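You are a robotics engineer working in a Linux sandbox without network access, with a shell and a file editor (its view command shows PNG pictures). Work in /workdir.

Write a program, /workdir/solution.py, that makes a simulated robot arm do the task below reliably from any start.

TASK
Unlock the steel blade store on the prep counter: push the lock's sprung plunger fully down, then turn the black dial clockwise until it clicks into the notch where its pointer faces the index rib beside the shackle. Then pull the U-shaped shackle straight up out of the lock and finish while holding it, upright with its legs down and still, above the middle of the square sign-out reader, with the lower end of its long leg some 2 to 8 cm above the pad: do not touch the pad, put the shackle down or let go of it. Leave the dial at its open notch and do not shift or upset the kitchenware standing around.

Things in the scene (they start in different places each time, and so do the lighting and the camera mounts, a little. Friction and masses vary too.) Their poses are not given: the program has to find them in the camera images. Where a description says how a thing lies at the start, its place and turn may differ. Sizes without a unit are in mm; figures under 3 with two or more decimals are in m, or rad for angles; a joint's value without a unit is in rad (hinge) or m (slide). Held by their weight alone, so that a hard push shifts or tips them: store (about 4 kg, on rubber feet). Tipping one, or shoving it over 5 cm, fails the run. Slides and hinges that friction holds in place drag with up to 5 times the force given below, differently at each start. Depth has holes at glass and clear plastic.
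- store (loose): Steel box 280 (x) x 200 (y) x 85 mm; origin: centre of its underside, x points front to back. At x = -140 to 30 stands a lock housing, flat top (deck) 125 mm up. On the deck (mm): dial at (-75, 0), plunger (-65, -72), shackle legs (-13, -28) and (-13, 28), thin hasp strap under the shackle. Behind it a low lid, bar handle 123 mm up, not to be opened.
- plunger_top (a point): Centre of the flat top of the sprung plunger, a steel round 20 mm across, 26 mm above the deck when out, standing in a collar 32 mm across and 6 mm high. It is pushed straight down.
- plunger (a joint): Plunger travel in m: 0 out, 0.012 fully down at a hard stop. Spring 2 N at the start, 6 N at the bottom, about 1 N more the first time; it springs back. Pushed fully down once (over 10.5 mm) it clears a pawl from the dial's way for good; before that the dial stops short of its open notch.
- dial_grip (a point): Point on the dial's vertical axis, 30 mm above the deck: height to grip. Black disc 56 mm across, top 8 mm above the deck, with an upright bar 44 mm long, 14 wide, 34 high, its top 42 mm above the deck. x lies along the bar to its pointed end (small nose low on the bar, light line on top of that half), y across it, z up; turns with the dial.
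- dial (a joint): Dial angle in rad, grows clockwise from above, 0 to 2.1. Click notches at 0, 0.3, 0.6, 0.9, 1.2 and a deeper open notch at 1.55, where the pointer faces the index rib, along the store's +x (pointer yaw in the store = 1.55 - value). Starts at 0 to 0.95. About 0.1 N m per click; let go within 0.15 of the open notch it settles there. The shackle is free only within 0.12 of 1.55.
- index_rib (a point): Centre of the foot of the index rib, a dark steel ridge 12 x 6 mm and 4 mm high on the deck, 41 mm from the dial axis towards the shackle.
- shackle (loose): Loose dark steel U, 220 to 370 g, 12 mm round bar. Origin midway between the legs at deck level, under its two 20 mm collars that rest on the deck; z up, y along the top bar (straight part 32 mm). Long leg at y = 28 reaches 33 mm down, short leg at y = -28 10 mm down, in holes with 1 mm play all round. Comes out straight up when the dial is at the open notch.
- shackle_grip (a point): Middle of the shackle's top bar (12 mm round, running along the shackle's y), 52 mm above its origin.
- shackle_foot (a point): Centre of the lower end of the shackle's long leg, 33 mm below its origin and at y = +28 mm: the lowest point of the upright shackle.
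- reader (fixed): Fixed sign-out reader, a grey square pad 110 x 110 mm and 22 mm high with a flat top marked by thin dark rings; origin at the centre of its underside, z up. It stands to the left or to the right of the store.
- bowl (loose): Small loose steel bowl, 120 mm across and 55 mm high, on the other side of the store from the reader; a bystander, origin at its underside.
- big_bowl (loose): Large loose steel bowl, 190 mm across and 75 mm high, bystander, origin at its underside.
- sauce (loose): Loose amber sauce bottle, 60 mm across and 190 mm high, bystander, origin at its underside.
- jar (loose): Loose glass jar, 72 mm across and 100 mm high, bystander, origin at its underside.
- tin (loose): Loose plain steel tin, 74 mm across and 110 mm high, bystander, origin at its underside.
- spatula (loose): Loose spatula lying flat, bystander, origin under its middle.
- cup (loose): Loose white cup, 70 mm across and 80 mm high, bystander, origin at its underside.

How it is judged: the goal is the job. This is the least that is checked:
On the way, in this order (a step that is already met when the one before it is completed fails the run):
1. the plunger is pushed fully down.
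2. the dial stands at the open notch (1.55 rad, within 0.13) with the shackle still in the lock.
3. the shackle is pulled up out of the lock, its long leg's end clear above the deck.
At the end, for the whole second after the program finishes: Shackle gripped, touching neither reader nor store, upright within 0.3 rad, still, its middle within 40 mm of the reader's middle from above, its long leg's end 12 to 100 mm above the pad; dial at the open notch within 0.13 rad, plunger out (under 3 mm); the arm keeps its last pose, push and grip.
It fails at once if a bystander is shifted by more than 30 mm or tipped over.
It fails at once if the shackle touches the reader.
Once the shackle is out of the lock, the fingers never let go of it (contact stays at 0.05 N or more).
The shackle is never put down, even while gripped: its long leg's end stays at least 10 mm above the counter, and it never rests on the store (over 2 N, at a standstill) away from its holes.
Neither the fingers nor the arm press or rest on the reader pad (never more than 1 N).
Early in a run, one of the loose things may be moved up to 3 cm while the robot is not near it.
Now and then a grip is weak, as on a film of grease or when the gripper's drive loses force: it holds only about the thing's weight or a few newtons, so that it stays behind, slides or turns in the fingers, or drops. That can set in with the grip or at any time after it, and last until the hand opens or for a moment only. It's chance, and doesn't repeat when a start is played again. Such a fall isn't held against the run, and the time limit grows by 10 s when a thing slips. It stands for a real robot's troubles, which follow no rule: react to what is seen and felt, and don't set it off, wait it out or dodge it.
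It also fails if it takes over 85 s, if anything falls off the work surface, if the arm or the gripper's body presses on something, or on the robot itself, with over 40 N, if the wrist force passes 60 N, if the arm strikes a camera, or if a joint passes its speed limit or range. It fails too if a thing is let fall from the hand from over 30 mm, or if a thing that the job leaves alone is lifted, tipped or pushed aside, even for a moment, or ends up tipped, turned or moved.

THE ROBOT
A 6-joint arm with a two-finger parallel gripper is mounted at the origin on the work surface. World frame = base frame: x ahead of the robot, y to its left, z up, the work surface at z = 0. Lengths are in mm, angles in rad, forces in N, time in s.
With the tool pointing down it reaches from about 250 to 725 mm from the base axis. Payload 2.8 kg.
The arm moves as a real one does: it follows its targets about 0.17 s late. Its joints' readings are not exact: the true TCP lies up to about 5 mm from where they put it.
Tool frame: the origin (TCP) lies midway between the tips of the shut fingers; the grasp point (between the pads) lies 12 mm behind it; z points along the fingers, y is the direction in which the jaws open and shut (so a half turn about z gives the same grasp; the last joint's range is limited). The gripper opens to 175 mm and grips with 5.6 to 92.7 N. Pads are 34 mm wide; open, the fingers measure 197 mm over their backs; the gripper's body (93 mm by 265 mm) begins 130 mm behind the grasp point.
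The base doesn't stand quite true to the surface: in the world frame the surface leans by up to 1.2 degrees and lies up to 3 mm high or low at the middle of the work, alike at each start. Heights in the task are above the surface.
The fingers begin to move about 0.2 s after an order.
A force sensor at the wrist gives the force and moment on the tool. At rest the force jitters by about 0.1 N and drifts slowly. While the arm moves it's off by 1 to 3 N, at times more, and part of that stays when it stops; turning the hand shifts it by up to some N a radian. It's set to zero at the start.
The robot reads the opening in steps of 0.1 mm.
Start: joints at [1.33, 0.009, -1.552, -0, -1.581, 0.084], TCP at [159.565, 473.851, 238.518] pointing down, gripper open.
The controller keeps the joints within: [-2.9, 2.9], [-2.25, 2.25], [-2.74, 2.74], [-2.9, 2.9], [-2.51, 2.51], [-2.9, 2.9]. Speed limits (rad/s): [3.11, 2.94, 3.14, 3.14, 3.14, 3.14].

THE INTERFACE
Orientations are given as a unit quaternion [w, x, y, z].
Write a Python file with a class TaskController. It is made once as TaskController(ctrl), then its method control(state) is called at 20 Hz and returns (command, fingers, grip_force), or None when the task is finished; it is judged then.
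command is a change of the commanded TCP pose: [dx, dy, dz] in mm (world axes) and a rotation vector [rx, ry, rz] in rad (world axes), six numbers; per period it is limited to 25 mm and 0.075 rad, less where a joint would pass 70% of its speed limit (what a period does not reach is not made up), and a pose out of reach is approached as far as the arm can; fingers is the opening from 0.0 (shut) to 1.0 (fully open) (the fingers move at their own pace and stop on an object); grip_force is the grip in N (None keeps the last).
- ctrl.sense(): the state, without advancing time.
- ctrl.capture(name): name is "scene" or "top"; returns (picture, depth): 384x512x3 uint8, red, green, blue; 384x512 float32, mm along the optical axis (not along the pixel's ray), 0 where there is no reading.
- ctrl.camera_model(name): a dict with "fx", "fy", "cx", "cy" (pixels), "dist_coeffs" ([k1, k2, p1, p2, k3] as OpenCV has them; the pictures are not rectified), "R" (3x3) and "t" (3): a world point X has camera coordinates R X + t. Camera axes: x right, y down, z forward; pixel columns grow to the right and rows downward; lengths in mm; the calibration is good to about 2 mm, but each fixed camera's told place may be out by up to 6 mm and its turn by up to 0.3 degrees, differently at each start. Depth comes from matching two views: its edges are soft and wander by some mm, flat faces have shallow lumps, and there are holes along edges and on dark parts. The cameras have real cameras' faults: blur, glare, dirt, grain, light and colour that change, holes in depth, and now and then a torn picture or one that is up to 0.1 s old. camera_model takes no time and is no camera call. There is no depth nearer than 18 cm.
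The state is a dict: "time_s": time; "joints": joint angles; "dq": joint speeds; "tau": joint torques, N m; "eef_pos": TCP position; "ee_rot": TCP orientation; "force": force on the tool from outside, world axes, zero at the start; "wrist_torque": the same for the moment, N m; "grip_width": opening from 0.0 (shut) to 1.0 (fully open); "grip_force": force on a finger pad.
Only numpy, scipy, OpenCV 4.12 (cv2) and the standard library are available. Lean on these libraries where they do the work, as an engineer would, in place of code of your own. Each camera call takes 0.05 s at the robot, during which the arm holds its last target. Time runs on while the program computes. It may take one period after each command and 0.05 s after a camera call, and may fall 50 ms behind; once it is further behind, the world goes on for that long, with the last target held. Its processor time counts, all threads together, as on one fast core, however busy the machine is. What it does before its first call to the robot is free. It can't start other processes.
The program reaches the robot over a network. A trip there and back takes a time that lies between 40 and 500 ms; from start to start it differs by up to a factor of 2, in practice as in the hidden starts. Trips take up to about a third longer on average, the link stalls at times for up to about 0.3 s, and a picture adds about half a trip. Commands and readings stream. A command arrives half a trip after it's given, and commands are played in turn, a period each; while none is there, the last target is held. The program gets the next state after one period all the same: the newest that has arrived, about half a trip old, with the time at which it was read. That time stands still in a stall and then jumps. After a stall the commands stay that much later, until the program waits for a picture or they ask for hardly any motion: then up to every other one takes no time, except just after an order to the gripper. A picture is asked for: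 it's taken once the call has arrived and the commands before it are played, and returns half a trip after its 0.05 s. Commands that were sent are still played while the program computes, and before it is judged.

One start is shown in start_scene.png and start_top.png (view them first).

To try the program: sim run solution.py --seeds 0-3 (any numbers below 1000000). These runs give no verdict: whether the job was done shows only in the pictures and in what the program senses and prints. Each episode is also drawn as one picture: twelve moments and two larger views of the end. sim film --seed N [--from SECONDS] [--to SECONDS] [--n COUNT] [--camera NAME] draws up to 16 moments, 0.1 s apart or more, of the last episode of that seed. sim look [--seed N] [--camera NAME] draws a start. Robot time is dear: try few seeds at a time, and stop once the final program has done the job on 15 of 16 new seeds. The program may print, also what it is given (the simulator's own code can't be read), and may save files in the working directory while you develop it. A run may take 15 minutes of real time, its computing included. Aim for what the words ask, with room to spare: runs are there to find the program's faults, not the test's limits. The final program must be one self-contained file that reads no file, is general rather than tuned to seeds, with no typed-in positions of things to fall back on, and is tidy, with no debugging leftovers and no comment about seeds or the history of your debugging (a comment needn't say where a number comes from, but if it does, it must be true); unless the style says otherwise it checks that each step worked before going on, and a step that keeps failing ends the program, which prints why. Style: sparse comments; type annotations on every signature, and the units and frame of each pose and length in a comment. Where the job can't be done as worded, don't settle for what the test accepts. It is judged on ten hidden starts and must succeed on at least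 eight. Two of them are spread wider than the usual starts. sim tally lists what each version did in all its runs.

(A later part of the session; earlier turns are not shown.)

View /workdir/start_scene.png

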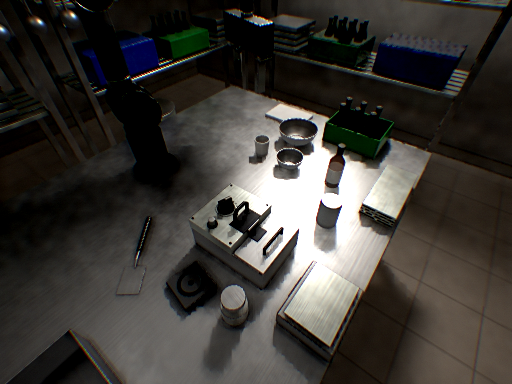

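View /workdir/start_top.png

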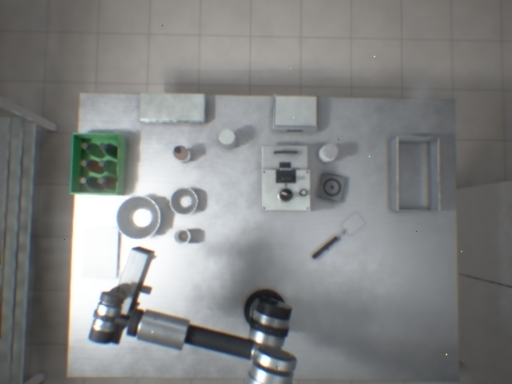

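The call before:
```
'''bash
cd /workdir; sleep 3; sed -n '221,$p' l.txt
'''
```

```text
centrex 34.33 [-13. -0. 171.] [0. 0.1 0.1] 38 12.1 0.1 F [-0.6 1.2 0.6] M [20 12 1]
centrex 34.49 [-13. -0. 171.] [ 0. -0.3 0.1] 38 35.4 0.0 F [-0.3 0.3 -0.2] M [7 2 0]
centrex 34.64 [-13. -0. 171.] [ 0. -0.3 0.1] 38 38.0 0.0 F [-0.2 0.3 -0.2] M [6 1 0]
centrex 34.80 [-13. -0. 171.] [ 0. -0.3 0.1] 38 38.0 0.0 F [-0.3 0.3 -0.2] M [ 6 -1 -1]
centrex 34.95 [-13. -0. 178.3] [-0. -0.3 -7.2] 38 38.0 0.0 F [-0.2 0.4 -0.1] M [6 1 1]
centrex 35.10 [-13. 0. 192.8] [ 0.1 -0.3 -21.5] 38 38.0 0.0 F [ 0. 0.3 -0.9] M [ 7 -2 -1]
centrex 35.25 [-13. 0. 200.] [ -0.6 -0.4 -21.4] 38 38.0 0.0 F [-0.4 0.3 -1.7] M [6 2 2]
todial 35.39 [-16.1 -0. 200. ] [ 3.3 -0.8 -8.6] 38 38.0 0.0 F [-0.4 0.3 0.4] M [ 2 -1 1]
todial 35.55 [-24.7 -0. 200. ] [11.6 -0.9 -1.3] 38 38.0 0.0 F [-0.3 0.3 -0.4] M [6 1 2]
todial 35.69 [-37.1 0. 200. ] [21.5 -0.9 1.3] 38 38.0 0.0 F [1. 0.2 0.4] M [ 6 -5 2]
todial 35.84 [-50.9 -0. 200. ] [26.6 -0.4 1.4] 38 38.0 0.0 F [ 0.1 -0.2 -0.8] M [ 5 -3 1]
todial 35.99 [-63.3 -0. 200. ] [27.1 0.2 1.6] 38 38.0 0.0 F [0.4 0.2 0.5] M [ 6 -2 -1]
todial 36.15 [-71.9 0. 200. ] [21.7 0.3 1.8] 38 38.0 0.0 F [-0.2 0.1 -0.5] M [ 7 4 -1]
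todial 36.30 [-75. -0. 200.] [13. 0.3 2. ] 38 38.0 0.0 F [ 0.4 0.1 -0. ] M [ 6 5 -1]
todial 36.45 [-75. -0. 197.4] [5.2 0.3 4.8] 38 38.0 0.0 F [-0.6 -0.6 -0.3] M [5 8 0]
todial 36.60 [-75. -0. 190.2] [ 1.8 0.2 11.2] 38 38.0 0.0 F [-0. -0.3 0.1] M [ 6 1 -1]
todial 36.74 [-75. -0. 179.5] [-0.7 0. 17.9] 38 38.0 0.0 F [-0.3 -0.4 -0.3] M [4 3 0]
todial 36.90 [-75. -0. 167.4] [-0.2 -0.2 22.4] 38 38.0 0.0 F [-0.1 -0.4 0.5] M [ 6 2 -2]
todial 36.95 [-75. 0. 156.1] [-0. -0.3 30.8] 38 38.0 0.0 F [ 0.4 -0.2 0.1] M [5 1 0]
todial 37.19 [-75. -0. 147.5] [-0.3 -0.2 21.1] 38 38.0 0.0 F [ 0.2 -0.4 -1.4] M [2 2 0]
todial 37.33 [-75. 0. 143.3] [ 0.2 -0.1 19.5] 38 38.0 0.0 F [ 0.6 -0.1 0.5] M [ 5 1 -2]
todial 37.50 [-75. 0. 143.] [ 0.1 -0.1 10.2] 38 38.0 0.0 F [ 0.5 -0.1 -0.1] M [7 0 1]
todial 37.65 [-75. 0. 143.] [-0.2 -0. 3.3] 38 38.0 0.0 F [ 0.6 -0.5 -0.3] M [5 1 0]
todial 37.80 [-75. 0. 143.] [-0. 0.1 0.9] 38 38.0 0.0 F [-0.1 -0.2 -0.2] M [5 2 1]
todial 37.93 [-75. 0. 143.] [0.2 0.1 0.6] 38 38.0 0.0 F [-0.1 -0.1 -0.2] M [4 2 0]
gripdial 38.10 [-75. 0. 143.] [0.2 0.1 0.4] 0 38.0 0.0 F [-0.3 -0.2 -0.3] M [4 0 2]
gripdial 38.23 [-75. 0. 143.] [0.1 0.1 0.4] 0 38.0 0.0 F [-0.2 -0.4 -0.2] M [ 5 0 -1]
gripdial 38.40 [-75. 0. 143.] [-0.3 0.2 0.3] 0 20.5 4.8 F [-16.2 5. 5.1] M [ 69 384 -7]
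gripdial 38.55 [-75. 0. 143.] [-2.2 1.1 0.1] 0 13.9 25.0 F [-7.5 -0.1 15.5] M [ 27 216 -2]
gripdial 38.68 [-75. 0. 143.] [-2.2 1.1 0.1] 0 13.9 25.0 F [-7.6 -0.1 15.5] M [ 25 215 -1]
gripdial 38.85 [-75. 0. 143.] [-2.2 1.1 0.1] 0 13.9 25.0 F [-7.5 -0.1 15.4] M [ 26 215 -1]
gripdial 38.98 [-75. 0. 143.] [-2.2 1.1 0.1] 0 13.9 25.0 F [-7.6 -0.1 15.5] M [ 26 215 -1]
gripdial 39.15 [-75. 0. 143.] [-2.2 1.1 0.1] 0 13.9 25.0 F [-7.6 -0.1 15.5] M [ 27 216 -1]
gripdial 39.30 [-75. 0. 143.] [-2.2 1.1 0.1] 0 13.9 25.0 F [-7.5 -0.1 15.5] M [ 23 215 -1]
gripdial 39.43 [-75. 0. 143.] [-2.2 1.1 0.1] 0 13.9 25.0 F [-7.6 -0.1 15.5] M [ 27 215 -2]
turn 39.81 [-75. 0. 143.] [-2.2 1.1 0.1] 0 13.9 25.0 F [-7.6 -0.1 15.6] M [ 26 216 -1]
turn 39.95 [-75. 0. 143.] [-2.2 1.1 0.1] 0 13.9 25.0 F [-7.6 -0.1 15.5] M [ 26 216 0]
turn 40.12 [-75. 0. 143.] [-2.2 1.1 0.1] 0 13.9 25.0 F [-7.8 0.1 15.5] M [ 28 225 4]
turn 40.26 [-75. 0. 143.] [-2.2 1.1 0.1] 0 13.9 25.0 F [-8.4 0.8 15.9] M [ 36 243 13]
turn 40.40 [-75. 0. 143.] [-2.2 1.1 0.1] 0 13.9 25.0 F [-9.4 1.3 16.4] M [ 58 271 13]
turn 40.55 [-75. 0. 143.] [-2.3 1.1 0.1] 0 13.9 25.0 F [-11.2 2.5 17.3] M [ 97 314 12]
turn 40.71 [-75. 0. 143.] [-2.3 1.2 0.1] 0 13.9 25.0 F [-13.4 4.6 18.7] M [152 371 10]
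turn 40.87 [-75. 0. 143.] [-2.4 1.2 0.1] 0 13.9 25.0 F [-14.5 7.2 20. ] M [217 407 7]
turn 40.99 [-75. 0. 143.] [-2.5 1.3 0.1] 0 13.9 25.0 F [-14.4 7.7 20.4] M [249 417 7]
turn 41.17 [-75. 0. 143.] [-2.6 1.4 0.1] 0 13.9 25.0 F [-14.8 8.6 20.9] M [270 425 16]
turn 41.32 [-75. 0. 143.] [-2.6 1.5 0.1] 0 13.9 25.0 F [-14.9 9.6 21.9] M [286 435 13]
turn 41.47 [-75. 0. 143.] [-2.7 1.6 0.1] 0 13.9 25.0 F [-15.6 9.8 22.7] M [304 441 9]
turn 41.62 [-75. 0. 143.] [-2.8 1.7 0.1] 0 13.9 25.0 F [-15.6 10.8 24. ] M [324 446 7]
turn 41.76 [-75. 0. 143.] [-2.8 1.8 0. ] 0 13.9 25.0 F [-15.9 11. 24.3] M [343 451 5]
turn 41.92 [-75. 0. 143.] [-2.9 1.9 0. ] 0 13.9 25.0 F [-16. 12. 25.6] M [363 456 15]
turn 42.06 [-75. 0. 143.] [-2.9 2.1 0. ] 0 13.9 25.0 F [-16.4 12.5 26. ] M [379 459 10]
turn 42.22 [-75. 0. 143.] [-2.9 2.2 0. ] 0 13.9 25.0 F [-16.3 13.3 26.3] M [396 461 6]
turn 42.36 [-75. 0. 143.] [-3. 2.3 0. ] 0 13.9 25.0 F [-16.9 14. 27.4] M [411 471 8]
turn 42.52 [-75. 0. 143.] [-3. 2.4 0. ] 0 13.9 25.0 F [-16.5 13.9 27.9] M [424 464 6]
turn 42.67 [-75. 0. 143.] [-3. 2.4 0. ] 0 13.9 25.0 F [-16.8 14.6 28.5] M [432 470 3]
turn 42.82 [-75. 0. 143.] [-3. 2.5 -0. ] 0 13.9 25.0 F [-16.6 14.6 28.4] M [439 475 4]
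turn 42.97 [-75. 0. 143.] [-3. 2.5 -0. ] 0 13.9 25.0 F [-16.5 14.7 28.3] M [439 463 4]
turn 43.11 [-75. 0. 143.] [-3. 2.5 0. ] 0 13.9 25.0 F [-16.4 14.6 28.1] M [438 461 8]
turn 43.26 [-75. 0. 143.] [-3. 2.5 -0. ] 0 13.9 25.0 F [-16.5 14.8 28.2] M [437 463 5]
turn 43.41 [-75. 0. 143.] [-3. 2.5 -0. ] 0 13.9 25.0 F [-16.5 14.6 28.2] M [439 464 5]
turn 43.56 [-75. 0. 143.] [-3. 2.5 -0. ] 0 13.9 25.0 F [-16.5 14.6 28.3] M [439 461 7]
rel 43.72 [-75. 0. 143.] [-3. 2.5 0. ] 34 13.9 25.0 F [-16.5 14.7 28.2] M [438 464 5]
rel 43.86 [-75. 0. 143.] [-3. 2.5 0. ] 34 13.9 25.0 F [-16.6 14.7 28.2] M [437 463 5]
rel 44.02 [-75. 0. 143.] [-1.8 2. -0.2] 34 16.7 0.0 F [-0.8 -1.2 -2.3] M [ 1 12 -1]
rel 44.16 [-75. 0. 143.] [ 0. 1.1 -0.1] 34 32.8 0.0 F [-0.2 -0.9 -0.5] M [ 5 2 -2]
rel 44.32 [-75. 0. 143.] [ 0. 0.4 -0. ] 34 34.0 0.0 F [ 0.2 -0.9 -0.2] M [ 3 0 -1]
rel 44.45 [-75. 0. 143.] [0. 0.1 0. ] 34 34.0 0.0 F [-0.1 -1. -0.2] M [4 1 1]
rel 44.61 [-75. -0. 147.3] [-0. -0. -4.2] 34 34.0 0.0 F [-0.1 -0.9 -0.2] M [ 6 2 -2]
rel 44.75 [-75. 0. 158.8] [ -0. -0.1 -15.8] 34 34.0 0.0 F [ 0. -0.8 -0.3] M [ 5 0 -1]
rel 44.92 [-75. 0. 174.1] [ -0.7 -0.2 -26.7] 34 34.0 0.0 F [ 0.2 -0.9 -1. ] M [ 5 2 -2]
rel 45.06 [-75. -0. 188.7] [ -0.2 -0.5 -28.9] 34 34.0 0.0 F [ 0.4 -0.9 -0.9] M [ 4 1 -1]
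rel 45.22 [-75. -0. 198.1] [ 0.3 -0.6 -21.6] 34 34.0 0.0 F [ 0.3 -1.3 -0.3] M [ 4 2 -1]
rel 45.37 [-74.9 -0. 200. ] [ 0.4 -0.3 -10. ] 34 34.0 0.0 F [ 0.6 -0.7 0.1] M [ 5 1 -2]
rel 45.51 [-74.2 -0. 200. ] [-0.4 -0.1 -2.5] 34 34.0 0.0 F [-0. -0.5 0.3] M [7 3 0]
rel 45.65 [-72.5 0. 200. ] [-2.3 -0. -0.3] 34 34.0 0.0 F [-0. -1. -0.4] M [ 7 2 -1]
rel 45.81 [-69.9 0. 200. ] [-3.8 -0. 1.2] 34 34.0 0.0 F [ 0.2 -0.9 0.1] M [ 5 3 -1]
rel 45.97 [-66.5 0. 200. ] [-5.3 -0. 1.4] 34 34.0 0.0 F [ 0. -0.9 -0.6] M [6 3 0]
rel 46.11 [-62.5 -0. 200. ] [-7.3 -0. 1.3] 34 34.0 0.0 F [-0.5 -0.6 -0.7] M [5 1 0]
rel 46.25 [-57.9 -0. 200. ] [-9.1 -0. 1.3] 34 34.0 0.0 F [-0.3 -0.6 0. ] M [ 5 1 -1]
rel 46.41 [-52.9 0. 200. ] [-10.3 -0. 1.3] 34 34.0 0.0 F [ 0.2 -0.8 -0.2] M [ 6 -1 -1]
rel 46.56 [-47.6 -0. 200. ] [-11.5 -0. 1.3] 34 34.0 0.0 F [-0.1 -0.5 -0.8] M [3 2 1]
rel 46.71 [-42.2 -0. 200. ] [-12.2 -0. 1.3] 34 34.0 0.0 F [-0.3 -0.3 -0.6] M [ 4 2 -2]
rel 46.84 [-36.9 -0. 200. ] [-12.8 -0. 1.3] 34 34.0 0.0 F [-0.2 -0.4 -0.1] M [ 4 2 -1]
rel 47.02 [-31.7 -0. 200. ] [-11.7 -0.1 1.3] 34 34.0 0.0 F [-0.2 -0.3 -0.6] M [6 0 0]
rel 47.17 [-27. 0. 200.] [-11.2 -0.1 1.3] 34 34.0 0.0 F [ 0.7 -0.3 -0.7] M [5 0 1]
rel 47.32 [-22.7 0. 200. ] [-10.3 -0.1 1.3] 34 34.0 0.0 F [-0.5 -0. -0.4] M [4 0 0]
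rel 47.47 [-19.1 0. 200. ] [-9.3 -0.1 1.3] 34 34.0 0.0 F [-0.4 -0.1 -0.5] M [5 1 2]
rel 47.61 [-16.3 0. 200. ] [-8.2 -0.1 1.3] 34 34.0 0.0 F [-0.5 -0.3 -0.2] M [6 1 0]
rel 47.77 [-14.3 0. 200. ] [-6.5 -0.1 1.3] 34 34.0 0.0 F [-0.2 0.1 -0.7] M [5 0 1]
rel 47.92 [-13.2 0. 200. ] [-4.9 -0.1 1.3] 34 34.0 0.0 F [ 0.1 0.3 -0.2] M [6 2 0]
rel 48.07 [-13. 0. 199.7] [-3. -0.1 1.5] 34 34.0 0.0 F [-0.7 0. -0.4] M [5 1 0]
rel 48.19 [-13. -0. 196.1] [-1.3 -0.2 4.8] 34 34.0 0.0 F [-0.2 0.1 -0.3] M [ 4 -1 -1]
rel 48.35 [-13. 0. 188.9] [-0. -0.2 11.3] 34 34.0 0.0 F [-0.4 0.4 -0.2] M [ 5 3 -1]
rel 48.52 [-13. 0. 180.] [ 1.4 -0.2 16.7] 34 34.0 0.0 F [-0.5 0.4 0.3] M [ 5 1 -1]
rel 48.67 [-13. -0. 171.4] [ 0.5 0. 16.8] 34 34.0 0.0 F [-0.4 -0.2 -0.1] M [4 2 0]
rel 48.81 [-13. -0. 165.2] [ 0.2 0.3 14.3] 34 34.0 0.0 F [-0.1 0.5 -0.1] M [ 7 2 -1]
rel 48.97 [-13. -0. 163.] [0.1 0.5 8. ] 34 34.0 0.0 F [-0.3 -0.1 -0.5] M [ 5 1 -1]
rel 49.12 [-13. -0. 163.] [0.1 0.6 2.6] 34 34.0 0.0 F [-0.3 -0.1 -0.8] M [5 2 1]
rel 49.27 [-13. -0. 163.] [0.2 0.6 0.8] 34 34.0 0.0 F [-0.2 -0.2 -0.1] M [5 1 0]
rel 49.42 [-13. -0. 163.] [0.3 0.5 0.6] 34 34.0 0.0 F [-0.2 -0.1 0.1] M [5 2 0]
rel 49.57 [-13. -0. 163.] [0.2 0.1 0.4] 34 34.0 0.0 F [-0.1 -0.1 -0.1] M [ 6 1 -1]
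grip 49.72 [-13. -0. 163.] [ 0.1 -0.1 0.4] 0 34.0 0.0 F [-0.2 -0.1 -0. ] M [ 6 2 -1]
grip 49.86 [-13. -0. 163.] [ 0.1 -0.1 0.4] 0 34.0 0.0 F [-0.2 -0.5 0. ] M [1 2 1]
grip 50.02 [-13. -0. 163.] [0.1 0. 0.3] 0 11.4 42.9 F [ 1.9 -0.5 -1.1] M [ 6 -6 3]
grip 50.17 [-13. -0. 163.] [0.1 0. 0.3] 0 11.3 40.0 F [-0.8 -0.1 2.5] M [ 7 20 0]
grip 50.31 [-13. -0. 163.] [0.1 0. 0.3] 0 11.3 40.0 F [-0.8 -0.1 2.5] M [ 8 20 -1]
grip 50.46 [-13. -0. 163.] [0.1 0. 0.3] 0 11.3 40.0 F [-0.7 -0.2 2.5] M [ 6 21 -1]
grip 50.61 [-13. -0. 163.] [0.1 0. 0.3] 0 11.3 40.0 F [-0.8 -0.1 2.5] M [ 8 20 1]
grip 50.76 [-13. -0. 163.] [0.1 0. 0.3] 0 11.3 40.0 F [-0.9 -0.2 2.5] M [10 19 0]
grip 50.92 [-13. -0. 163.] [0.1 0. 0.3] 0 11.3 40.0 F [-0.8 -0.1 2.5] M [ 9 20 1]
grip 51.06 [-13. -0. 163.] [0.1 0. 0.3] 0 11.3 40.0 F [-0.9 -0.1 2.5] M [ 9 20 0]
pull 51.42 [-13. 0. 163.5] [ 0.1 0. -0.1] 0 11.3 40.0 F [-0.8 -0.1 2.5] M [10 20 -1]
pull 51.57 [-13. 0. 163.9] [ 0.1 0. -0.6] 0 11.3 40.0 F [-0.8 -0.1 2.4] M [ 8 19 1]
pull 51.73 [-13. 0. 164.4] [ 0.1 0. -1. ] 0 11.3 40.0 F [-0.9 -0.1 2.4] M [ 9 22 1]
pull 51.86 [-13. 0. 164.8] [ 0.1 0. -1.5] 0 11.3 40.0 F [-0.8 -0.1 2.5] M [ 7 17 -2]
pull 52.02 [-13. 0. 165.3] [-0. 0.1 -1.9] 0 11.3 40.0 F [-0. -0.2 -2.4] M [ 1 -5 0]
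pull 52.17 [-13. 0. 165.7] [-0.3 0.3 -1.8] 0 11.3 40.0 F [ 0. 0.2 -3.4] M [ 9 -4 -1]
pull 52.33 [-13. 0. 166.2] [-0.2 0.3 -1.4] 0 11.3 40.0 F [-0.1 0.4 -3.7] M [ 6 -1 -1]
pull 52.48 [-13. 0. 166.6] [-0.1 0.2 -1.3] 0 11.3 40.0 F [-0.3 0.2 -3.6] M [ 6 -2 0]
pull 52.62 [-13. 0. 167.1] [-0.1 0.2 -1.3] 0 11.3 40.0 F [-0.3 0.3 -3.5] M [ 7 -1 1]
pull 52.77 [-13. 0. 167.5] [-0.1 0.2 -1.3] 0 11.3 40.0 F [-0.2 0. -3.6] M [ 9 -3 0]
pull 52.92 [-13. 0. 170.5] [-0.1 0.2 -3.8] 0 11.3 40.0 F [-0.1 0.1 -3.4] M [ 6 -1 1]
pull 53.08 [-13. 0. 173.5] [-0.1 0.2 -5.2] 0 11.3 40.0 F [-0.2 0.4 -4. ] M [ 6 -2 0]
pull 53.23 [-13. 0. 176.5] [ 0. 0.1 -5.3] 0 11.3 40.0 F [ 0.2 0.2 -3.8] M [6 1 0]
pull 53.38 [-13. 0. 179.5] [ 0.1 0. -5.4] 0 11.3 40.0 F [-0. 0.4 -3.7] M [ 6 -1 -1]
pull 53.51 [-13. 0. 182.5] [ 0.1 -0. -5.8] 0 11.3 40.0 F [-0.2 -0.2 -4. ] M [ 6 -2 -1]
pull 53.67 [-13. 0. 185.5] [ 0.1 -0.1 -5.5] 0 11.3 40.0 F [-0.1 0. -3.7] M [10 -5 0]
pull 53.81 [-13. 0. 188.5] [ 0. -0.2 -5.8] 0 11.3 40.0 F [-0. 0.1 -3.9] M [13 -4 -1]
pull 53.96 [-13. 0. 191.5] [ 0. -0.2 -5.8] 0 11.3 40.0 F [ 0.4 0.6 -3.7] M [17 -5 0]
pull 54.12 [-13. 0. 194.5] [ 0. -0.3 -5.5] 0 11.3 40.0 F [ 0.2 0.4 -3.6] M [21 -8 -1]
pull 54.27 [-13. 0. 197.5] [ 0. -0.3 -5.6] 0 11.3 40.0 F [ 0. 0. -3.8] M [13 -3 -3]
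pull 54.41 [-13. -0. 200.5] [-0. -0. -5.8] 0 11.3 40.0 F [-0.3 0.3 -3.7] M [6 1 1]
pull 54.58 [-13. -0. 203.5] [ 0. 0. -5.5] 0 11.3 40.0 F [-0.3 -0. -3.7] M [4 2 0]
pull 54.71 [-13. -0. 206.5] [ 0.1 0. -5.8] 0 11.3 40.0 F [-0.1 0.4 -3.9] M [4 1 0]
pull 54.87 [-13. -0. 209.5] [ 0.1 0. -5.6] 0 11.3 40.0 F [-0.6 0. -3.8] M [4 2 0]
pull 55.02 [-13. -0. 212.5] [ 0.1 0. -5.4] 0 11.3 40.0 F [-0.6 0.2 -3.7] M [4 2 0]
pull 55.17 [-13. -0. 215.5] [ 0.1 0. -5.6] 0 11.3 40.0 F [ 0.1 0. -3.9] M [3 1 0]
pull 55.31 [-13. -0. 218.5] [ 0.1 0. -5.8] 0 11.3 40.0 F [-0.2 -0.3 -3.4] M [5 2 0]
pull 55.48 [-13. -0. 221.5] [ 0.1 0. -5.5] 0 11.3 40.0 F [-0.6 0. -3.9] M [ 4 2 -1]
pull 55.60 [-13. -0. 224.5] [ 0.1 0. -5.9] 0 11.3 40.0 F [-0.3 0.1 -3.5] M [4 3 0]
pull 55.77 [-13. -0. 227.5] [ 0.1 0. -5.6] 0 11.3 40.0 F [-0.3 -0.1 -3.5] M [ 6 1 -1]
pull 55.90 [-13. -0. 230.5] [ 0.1 0. -5.9] 0 11.3 40.0 F [-0.1 0.2 -3.6] M [ 4 1 -1]
pull 56.06 [-13. -0. 233.5] [ 0.1 0. -5.8] 0 11.3 40.0 F [-0. -0. -3.7] M [4 1 0]
pull 56.22 [-13. -0. 236.5] [ 0.1 0. -5.6] 0 11.3 40.0 F [-0.5 0. -3.9] M [6 2 1]
pull 56.36 [-13. -0. 237.5] [ 0.1 0. -3.8] 0 11.3 40.0 F [-0.3 0. -3.7] M [6 2 0]
pull 56.52 [-13. -0. 237.5] [ 0.2 0. -0.7] 0 11.3 40.0 F [-0.3 0.2 -3.5] M [6 3 0]
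pull 56.67 [-13. -0. 237.5] [0.1 0. 0.1] 0 11.3 40.0 F [-0. 0.2 -3.6] M [4 0 2]
pull 56.82 [-13. -0. 237.5] [0. 0. 0.2] 0 11.3 40.0 F [-0.1 0.2 -3.6] M [5 2 1]
pull 56.95 [-13. -0. 237.5] [0. 0. 0.3] 0 11.3 40.0 F [-0. 0.1 -3.7] M [6 2 0]
carry 57.32 [-12.9 0.3 237.5] [-0. -0.3 0.3] 0 11.3 40.0 F [-0.1 0.2 -3.6] M [6 2 1]
carry 57.48 [-12. 4.8 237.6] [-1. -4.8 0.2] 0 11.3 40.0 F [-0. -0.1 -3.7] M [1 3 0]
carry 57.63 [ -9.9 14.7 237.8] [ -2.6 -13. 0.2] 0 11.3 40.0 F [-0.2 -0.6 -3.9] M [-1 3 0]
carry 57.78 [ -6.8 29.5 238.1] [ -4.5 -22. 0.7] 0 11.3 40.0 F [-0.4 -0.3 -3.4] M [-2 5 1]
carry 57.94 [ -2.7 48.7 238.5] [ -6. -29.7 1.2] 0 11.3 40.0 F [-0.2 -0.4 -3. ] M [-2 5 1]
carry 58.08 [ 2.2 71.8 239. ] [ -7.8 -37.7 0.2] 0 11.3 40.0 F [-0.7 -0.7 -4.2] M [-2 3 1]
carry 58.23 [ 7.7 97.8 239.5] [ -9.1 -43.7 -0.4] 0 11.3 40.0 F [-0.8 -0.3 -3.5] M [-2 3 2]
carry 58.39 [ 13.7 126. 240.1] [ -9.7 -46.9 -0.6] 0 11.3 40.0 F [-0.6 -0.7 -3.6] M [-2 3 0]
carry 58.54 [ 19.9 155.4 240.7] [-10.3 -49.7 -0.6] 0 11.3 40.0 F [-0.4 -0.2 -3.3] M [-1 2 0]
carry 58.69 [ 26.2 184.9 241.3] [-10.6 -50.9 -0.6] 0 11.3 40.0 F [-0. 0.5 -3.7] M [14 2 -1]
carry 58.84 [ 32.3 213.6 241.9] [-12.3 -57.4 -1. ] 0 11.3 40.0 F [-0.7 -0.2 -4.2] M [-7 8 0]
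carry 58.99 [ 38. 240.4 242.5] [-12.1 -59.4 -0.5] 0 11.3 40.0 F [ 0.2 -0.9 -3.6] M [1 1 0]
carry 59.12 [ 43.1 264.6 243. ] [-11.8 -58.5 -0.6] 0 11.3 40.0 F [-0.5 -0.1 -4. ] M [6 2 0]
carry 59.28 [ 47.5 285.2 243.4] [-10.2 -50.3 -0.6] 0 11.3 40.0 F [-0.1 0. -3.9] M [ 7 4 -1]
carry 59.44 [ 50.9 301.5 243.7] [ -8.2 -40.8 -0.5] 0 11.3 40.0 F [-0.5 0.6 -3.7] M [10 2 1]
carry 59.58 [ 53.4 313.1 244. ] [ -6.4 -32.5 -0.4] 0 11.3 40.0 F [-0.5 0.5 -3.6] M [10 -1 0]
carry 59.73 [ 54.7 319.4 244.1] [ -4.2 -21.9 -0.2] 0 11.3 40.0 F [-1. 1. -3.8] M [10 1 2]
carry 59.87 [ 55. 320.6 243.1] [ -2.1 -11.9 1. ] 0 11.3 40.0 F [-0.5 0.7 -3.7] M [12 1 0]
carry 60.02 [ 54.9 320.9 229. ] [-0.3 -4.1 15.3] 0 11.3 40.0 F [-0.4 0.5 -3.7] M [11 -2 1]
carry 60.18 [ 54.8 321.5 202.6] [-0.2 -2. 41. ] 0 11.3 40.0 F [-0.4 0.3 -2.2] M [ 8 11 1]
carry 60.33 [ 54.7 322.1 172.7] [ 0.9 -1.5 59.4] 0 11.3 40.0 F [ 0.2 0.2 -2.7] M [ 6 -1 1]
carry 60.49 [ 54.7 322.6 149.5] [ 0.2 -1.5 56.5] 0 11.3 40.0 F [-0.7 0.4 -3.2] M [4 3 0]
carry 60.62 [ 54.6 322.8 140.8] [ 0. -1.2 41.9] 0 11.3 40.0 F [-0.1 0.1 -3.8] M [4 3 0]
carry 60.79 [ 54.6 322.8 140.8] [-0.6 -0.9 13.8] 0 11.3 40.0 F [-0.1 -0.1 -4.9] M [4 1 0]
carry 60.94 [ 54.6 322.8 140.8] [-0.4 -0.5 2.9] 0 11.3 40.0 F [-0.2 0.1 -4.3] M [4 1 0]
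carry 61.07 [ 54.6 322.8 140.8] [0.2 0.1 1.5] 0 11.3 40.0 F [-0.1 0.3 -3.4] M [4 1 0]
carry 61.23 [ 54.6 322.8 140.8] [0.3 0.3 1. ] 0 11.3 40.0 F [-0.3 0. -3.4] M [4 3 1]
carry 61.35 [ 54.6 322.8 140.8] [0.2 0.2 0.8] 0 11.3 40.0 F [-0.3 0. -3.3] M [4 1 0]
carry 61.54 [ 54.6 322.8 140.8] [0.1 0.2 0.4] 0 11.3 40.0 F [-0.3 0. -3.5] M [5 3 1]
```

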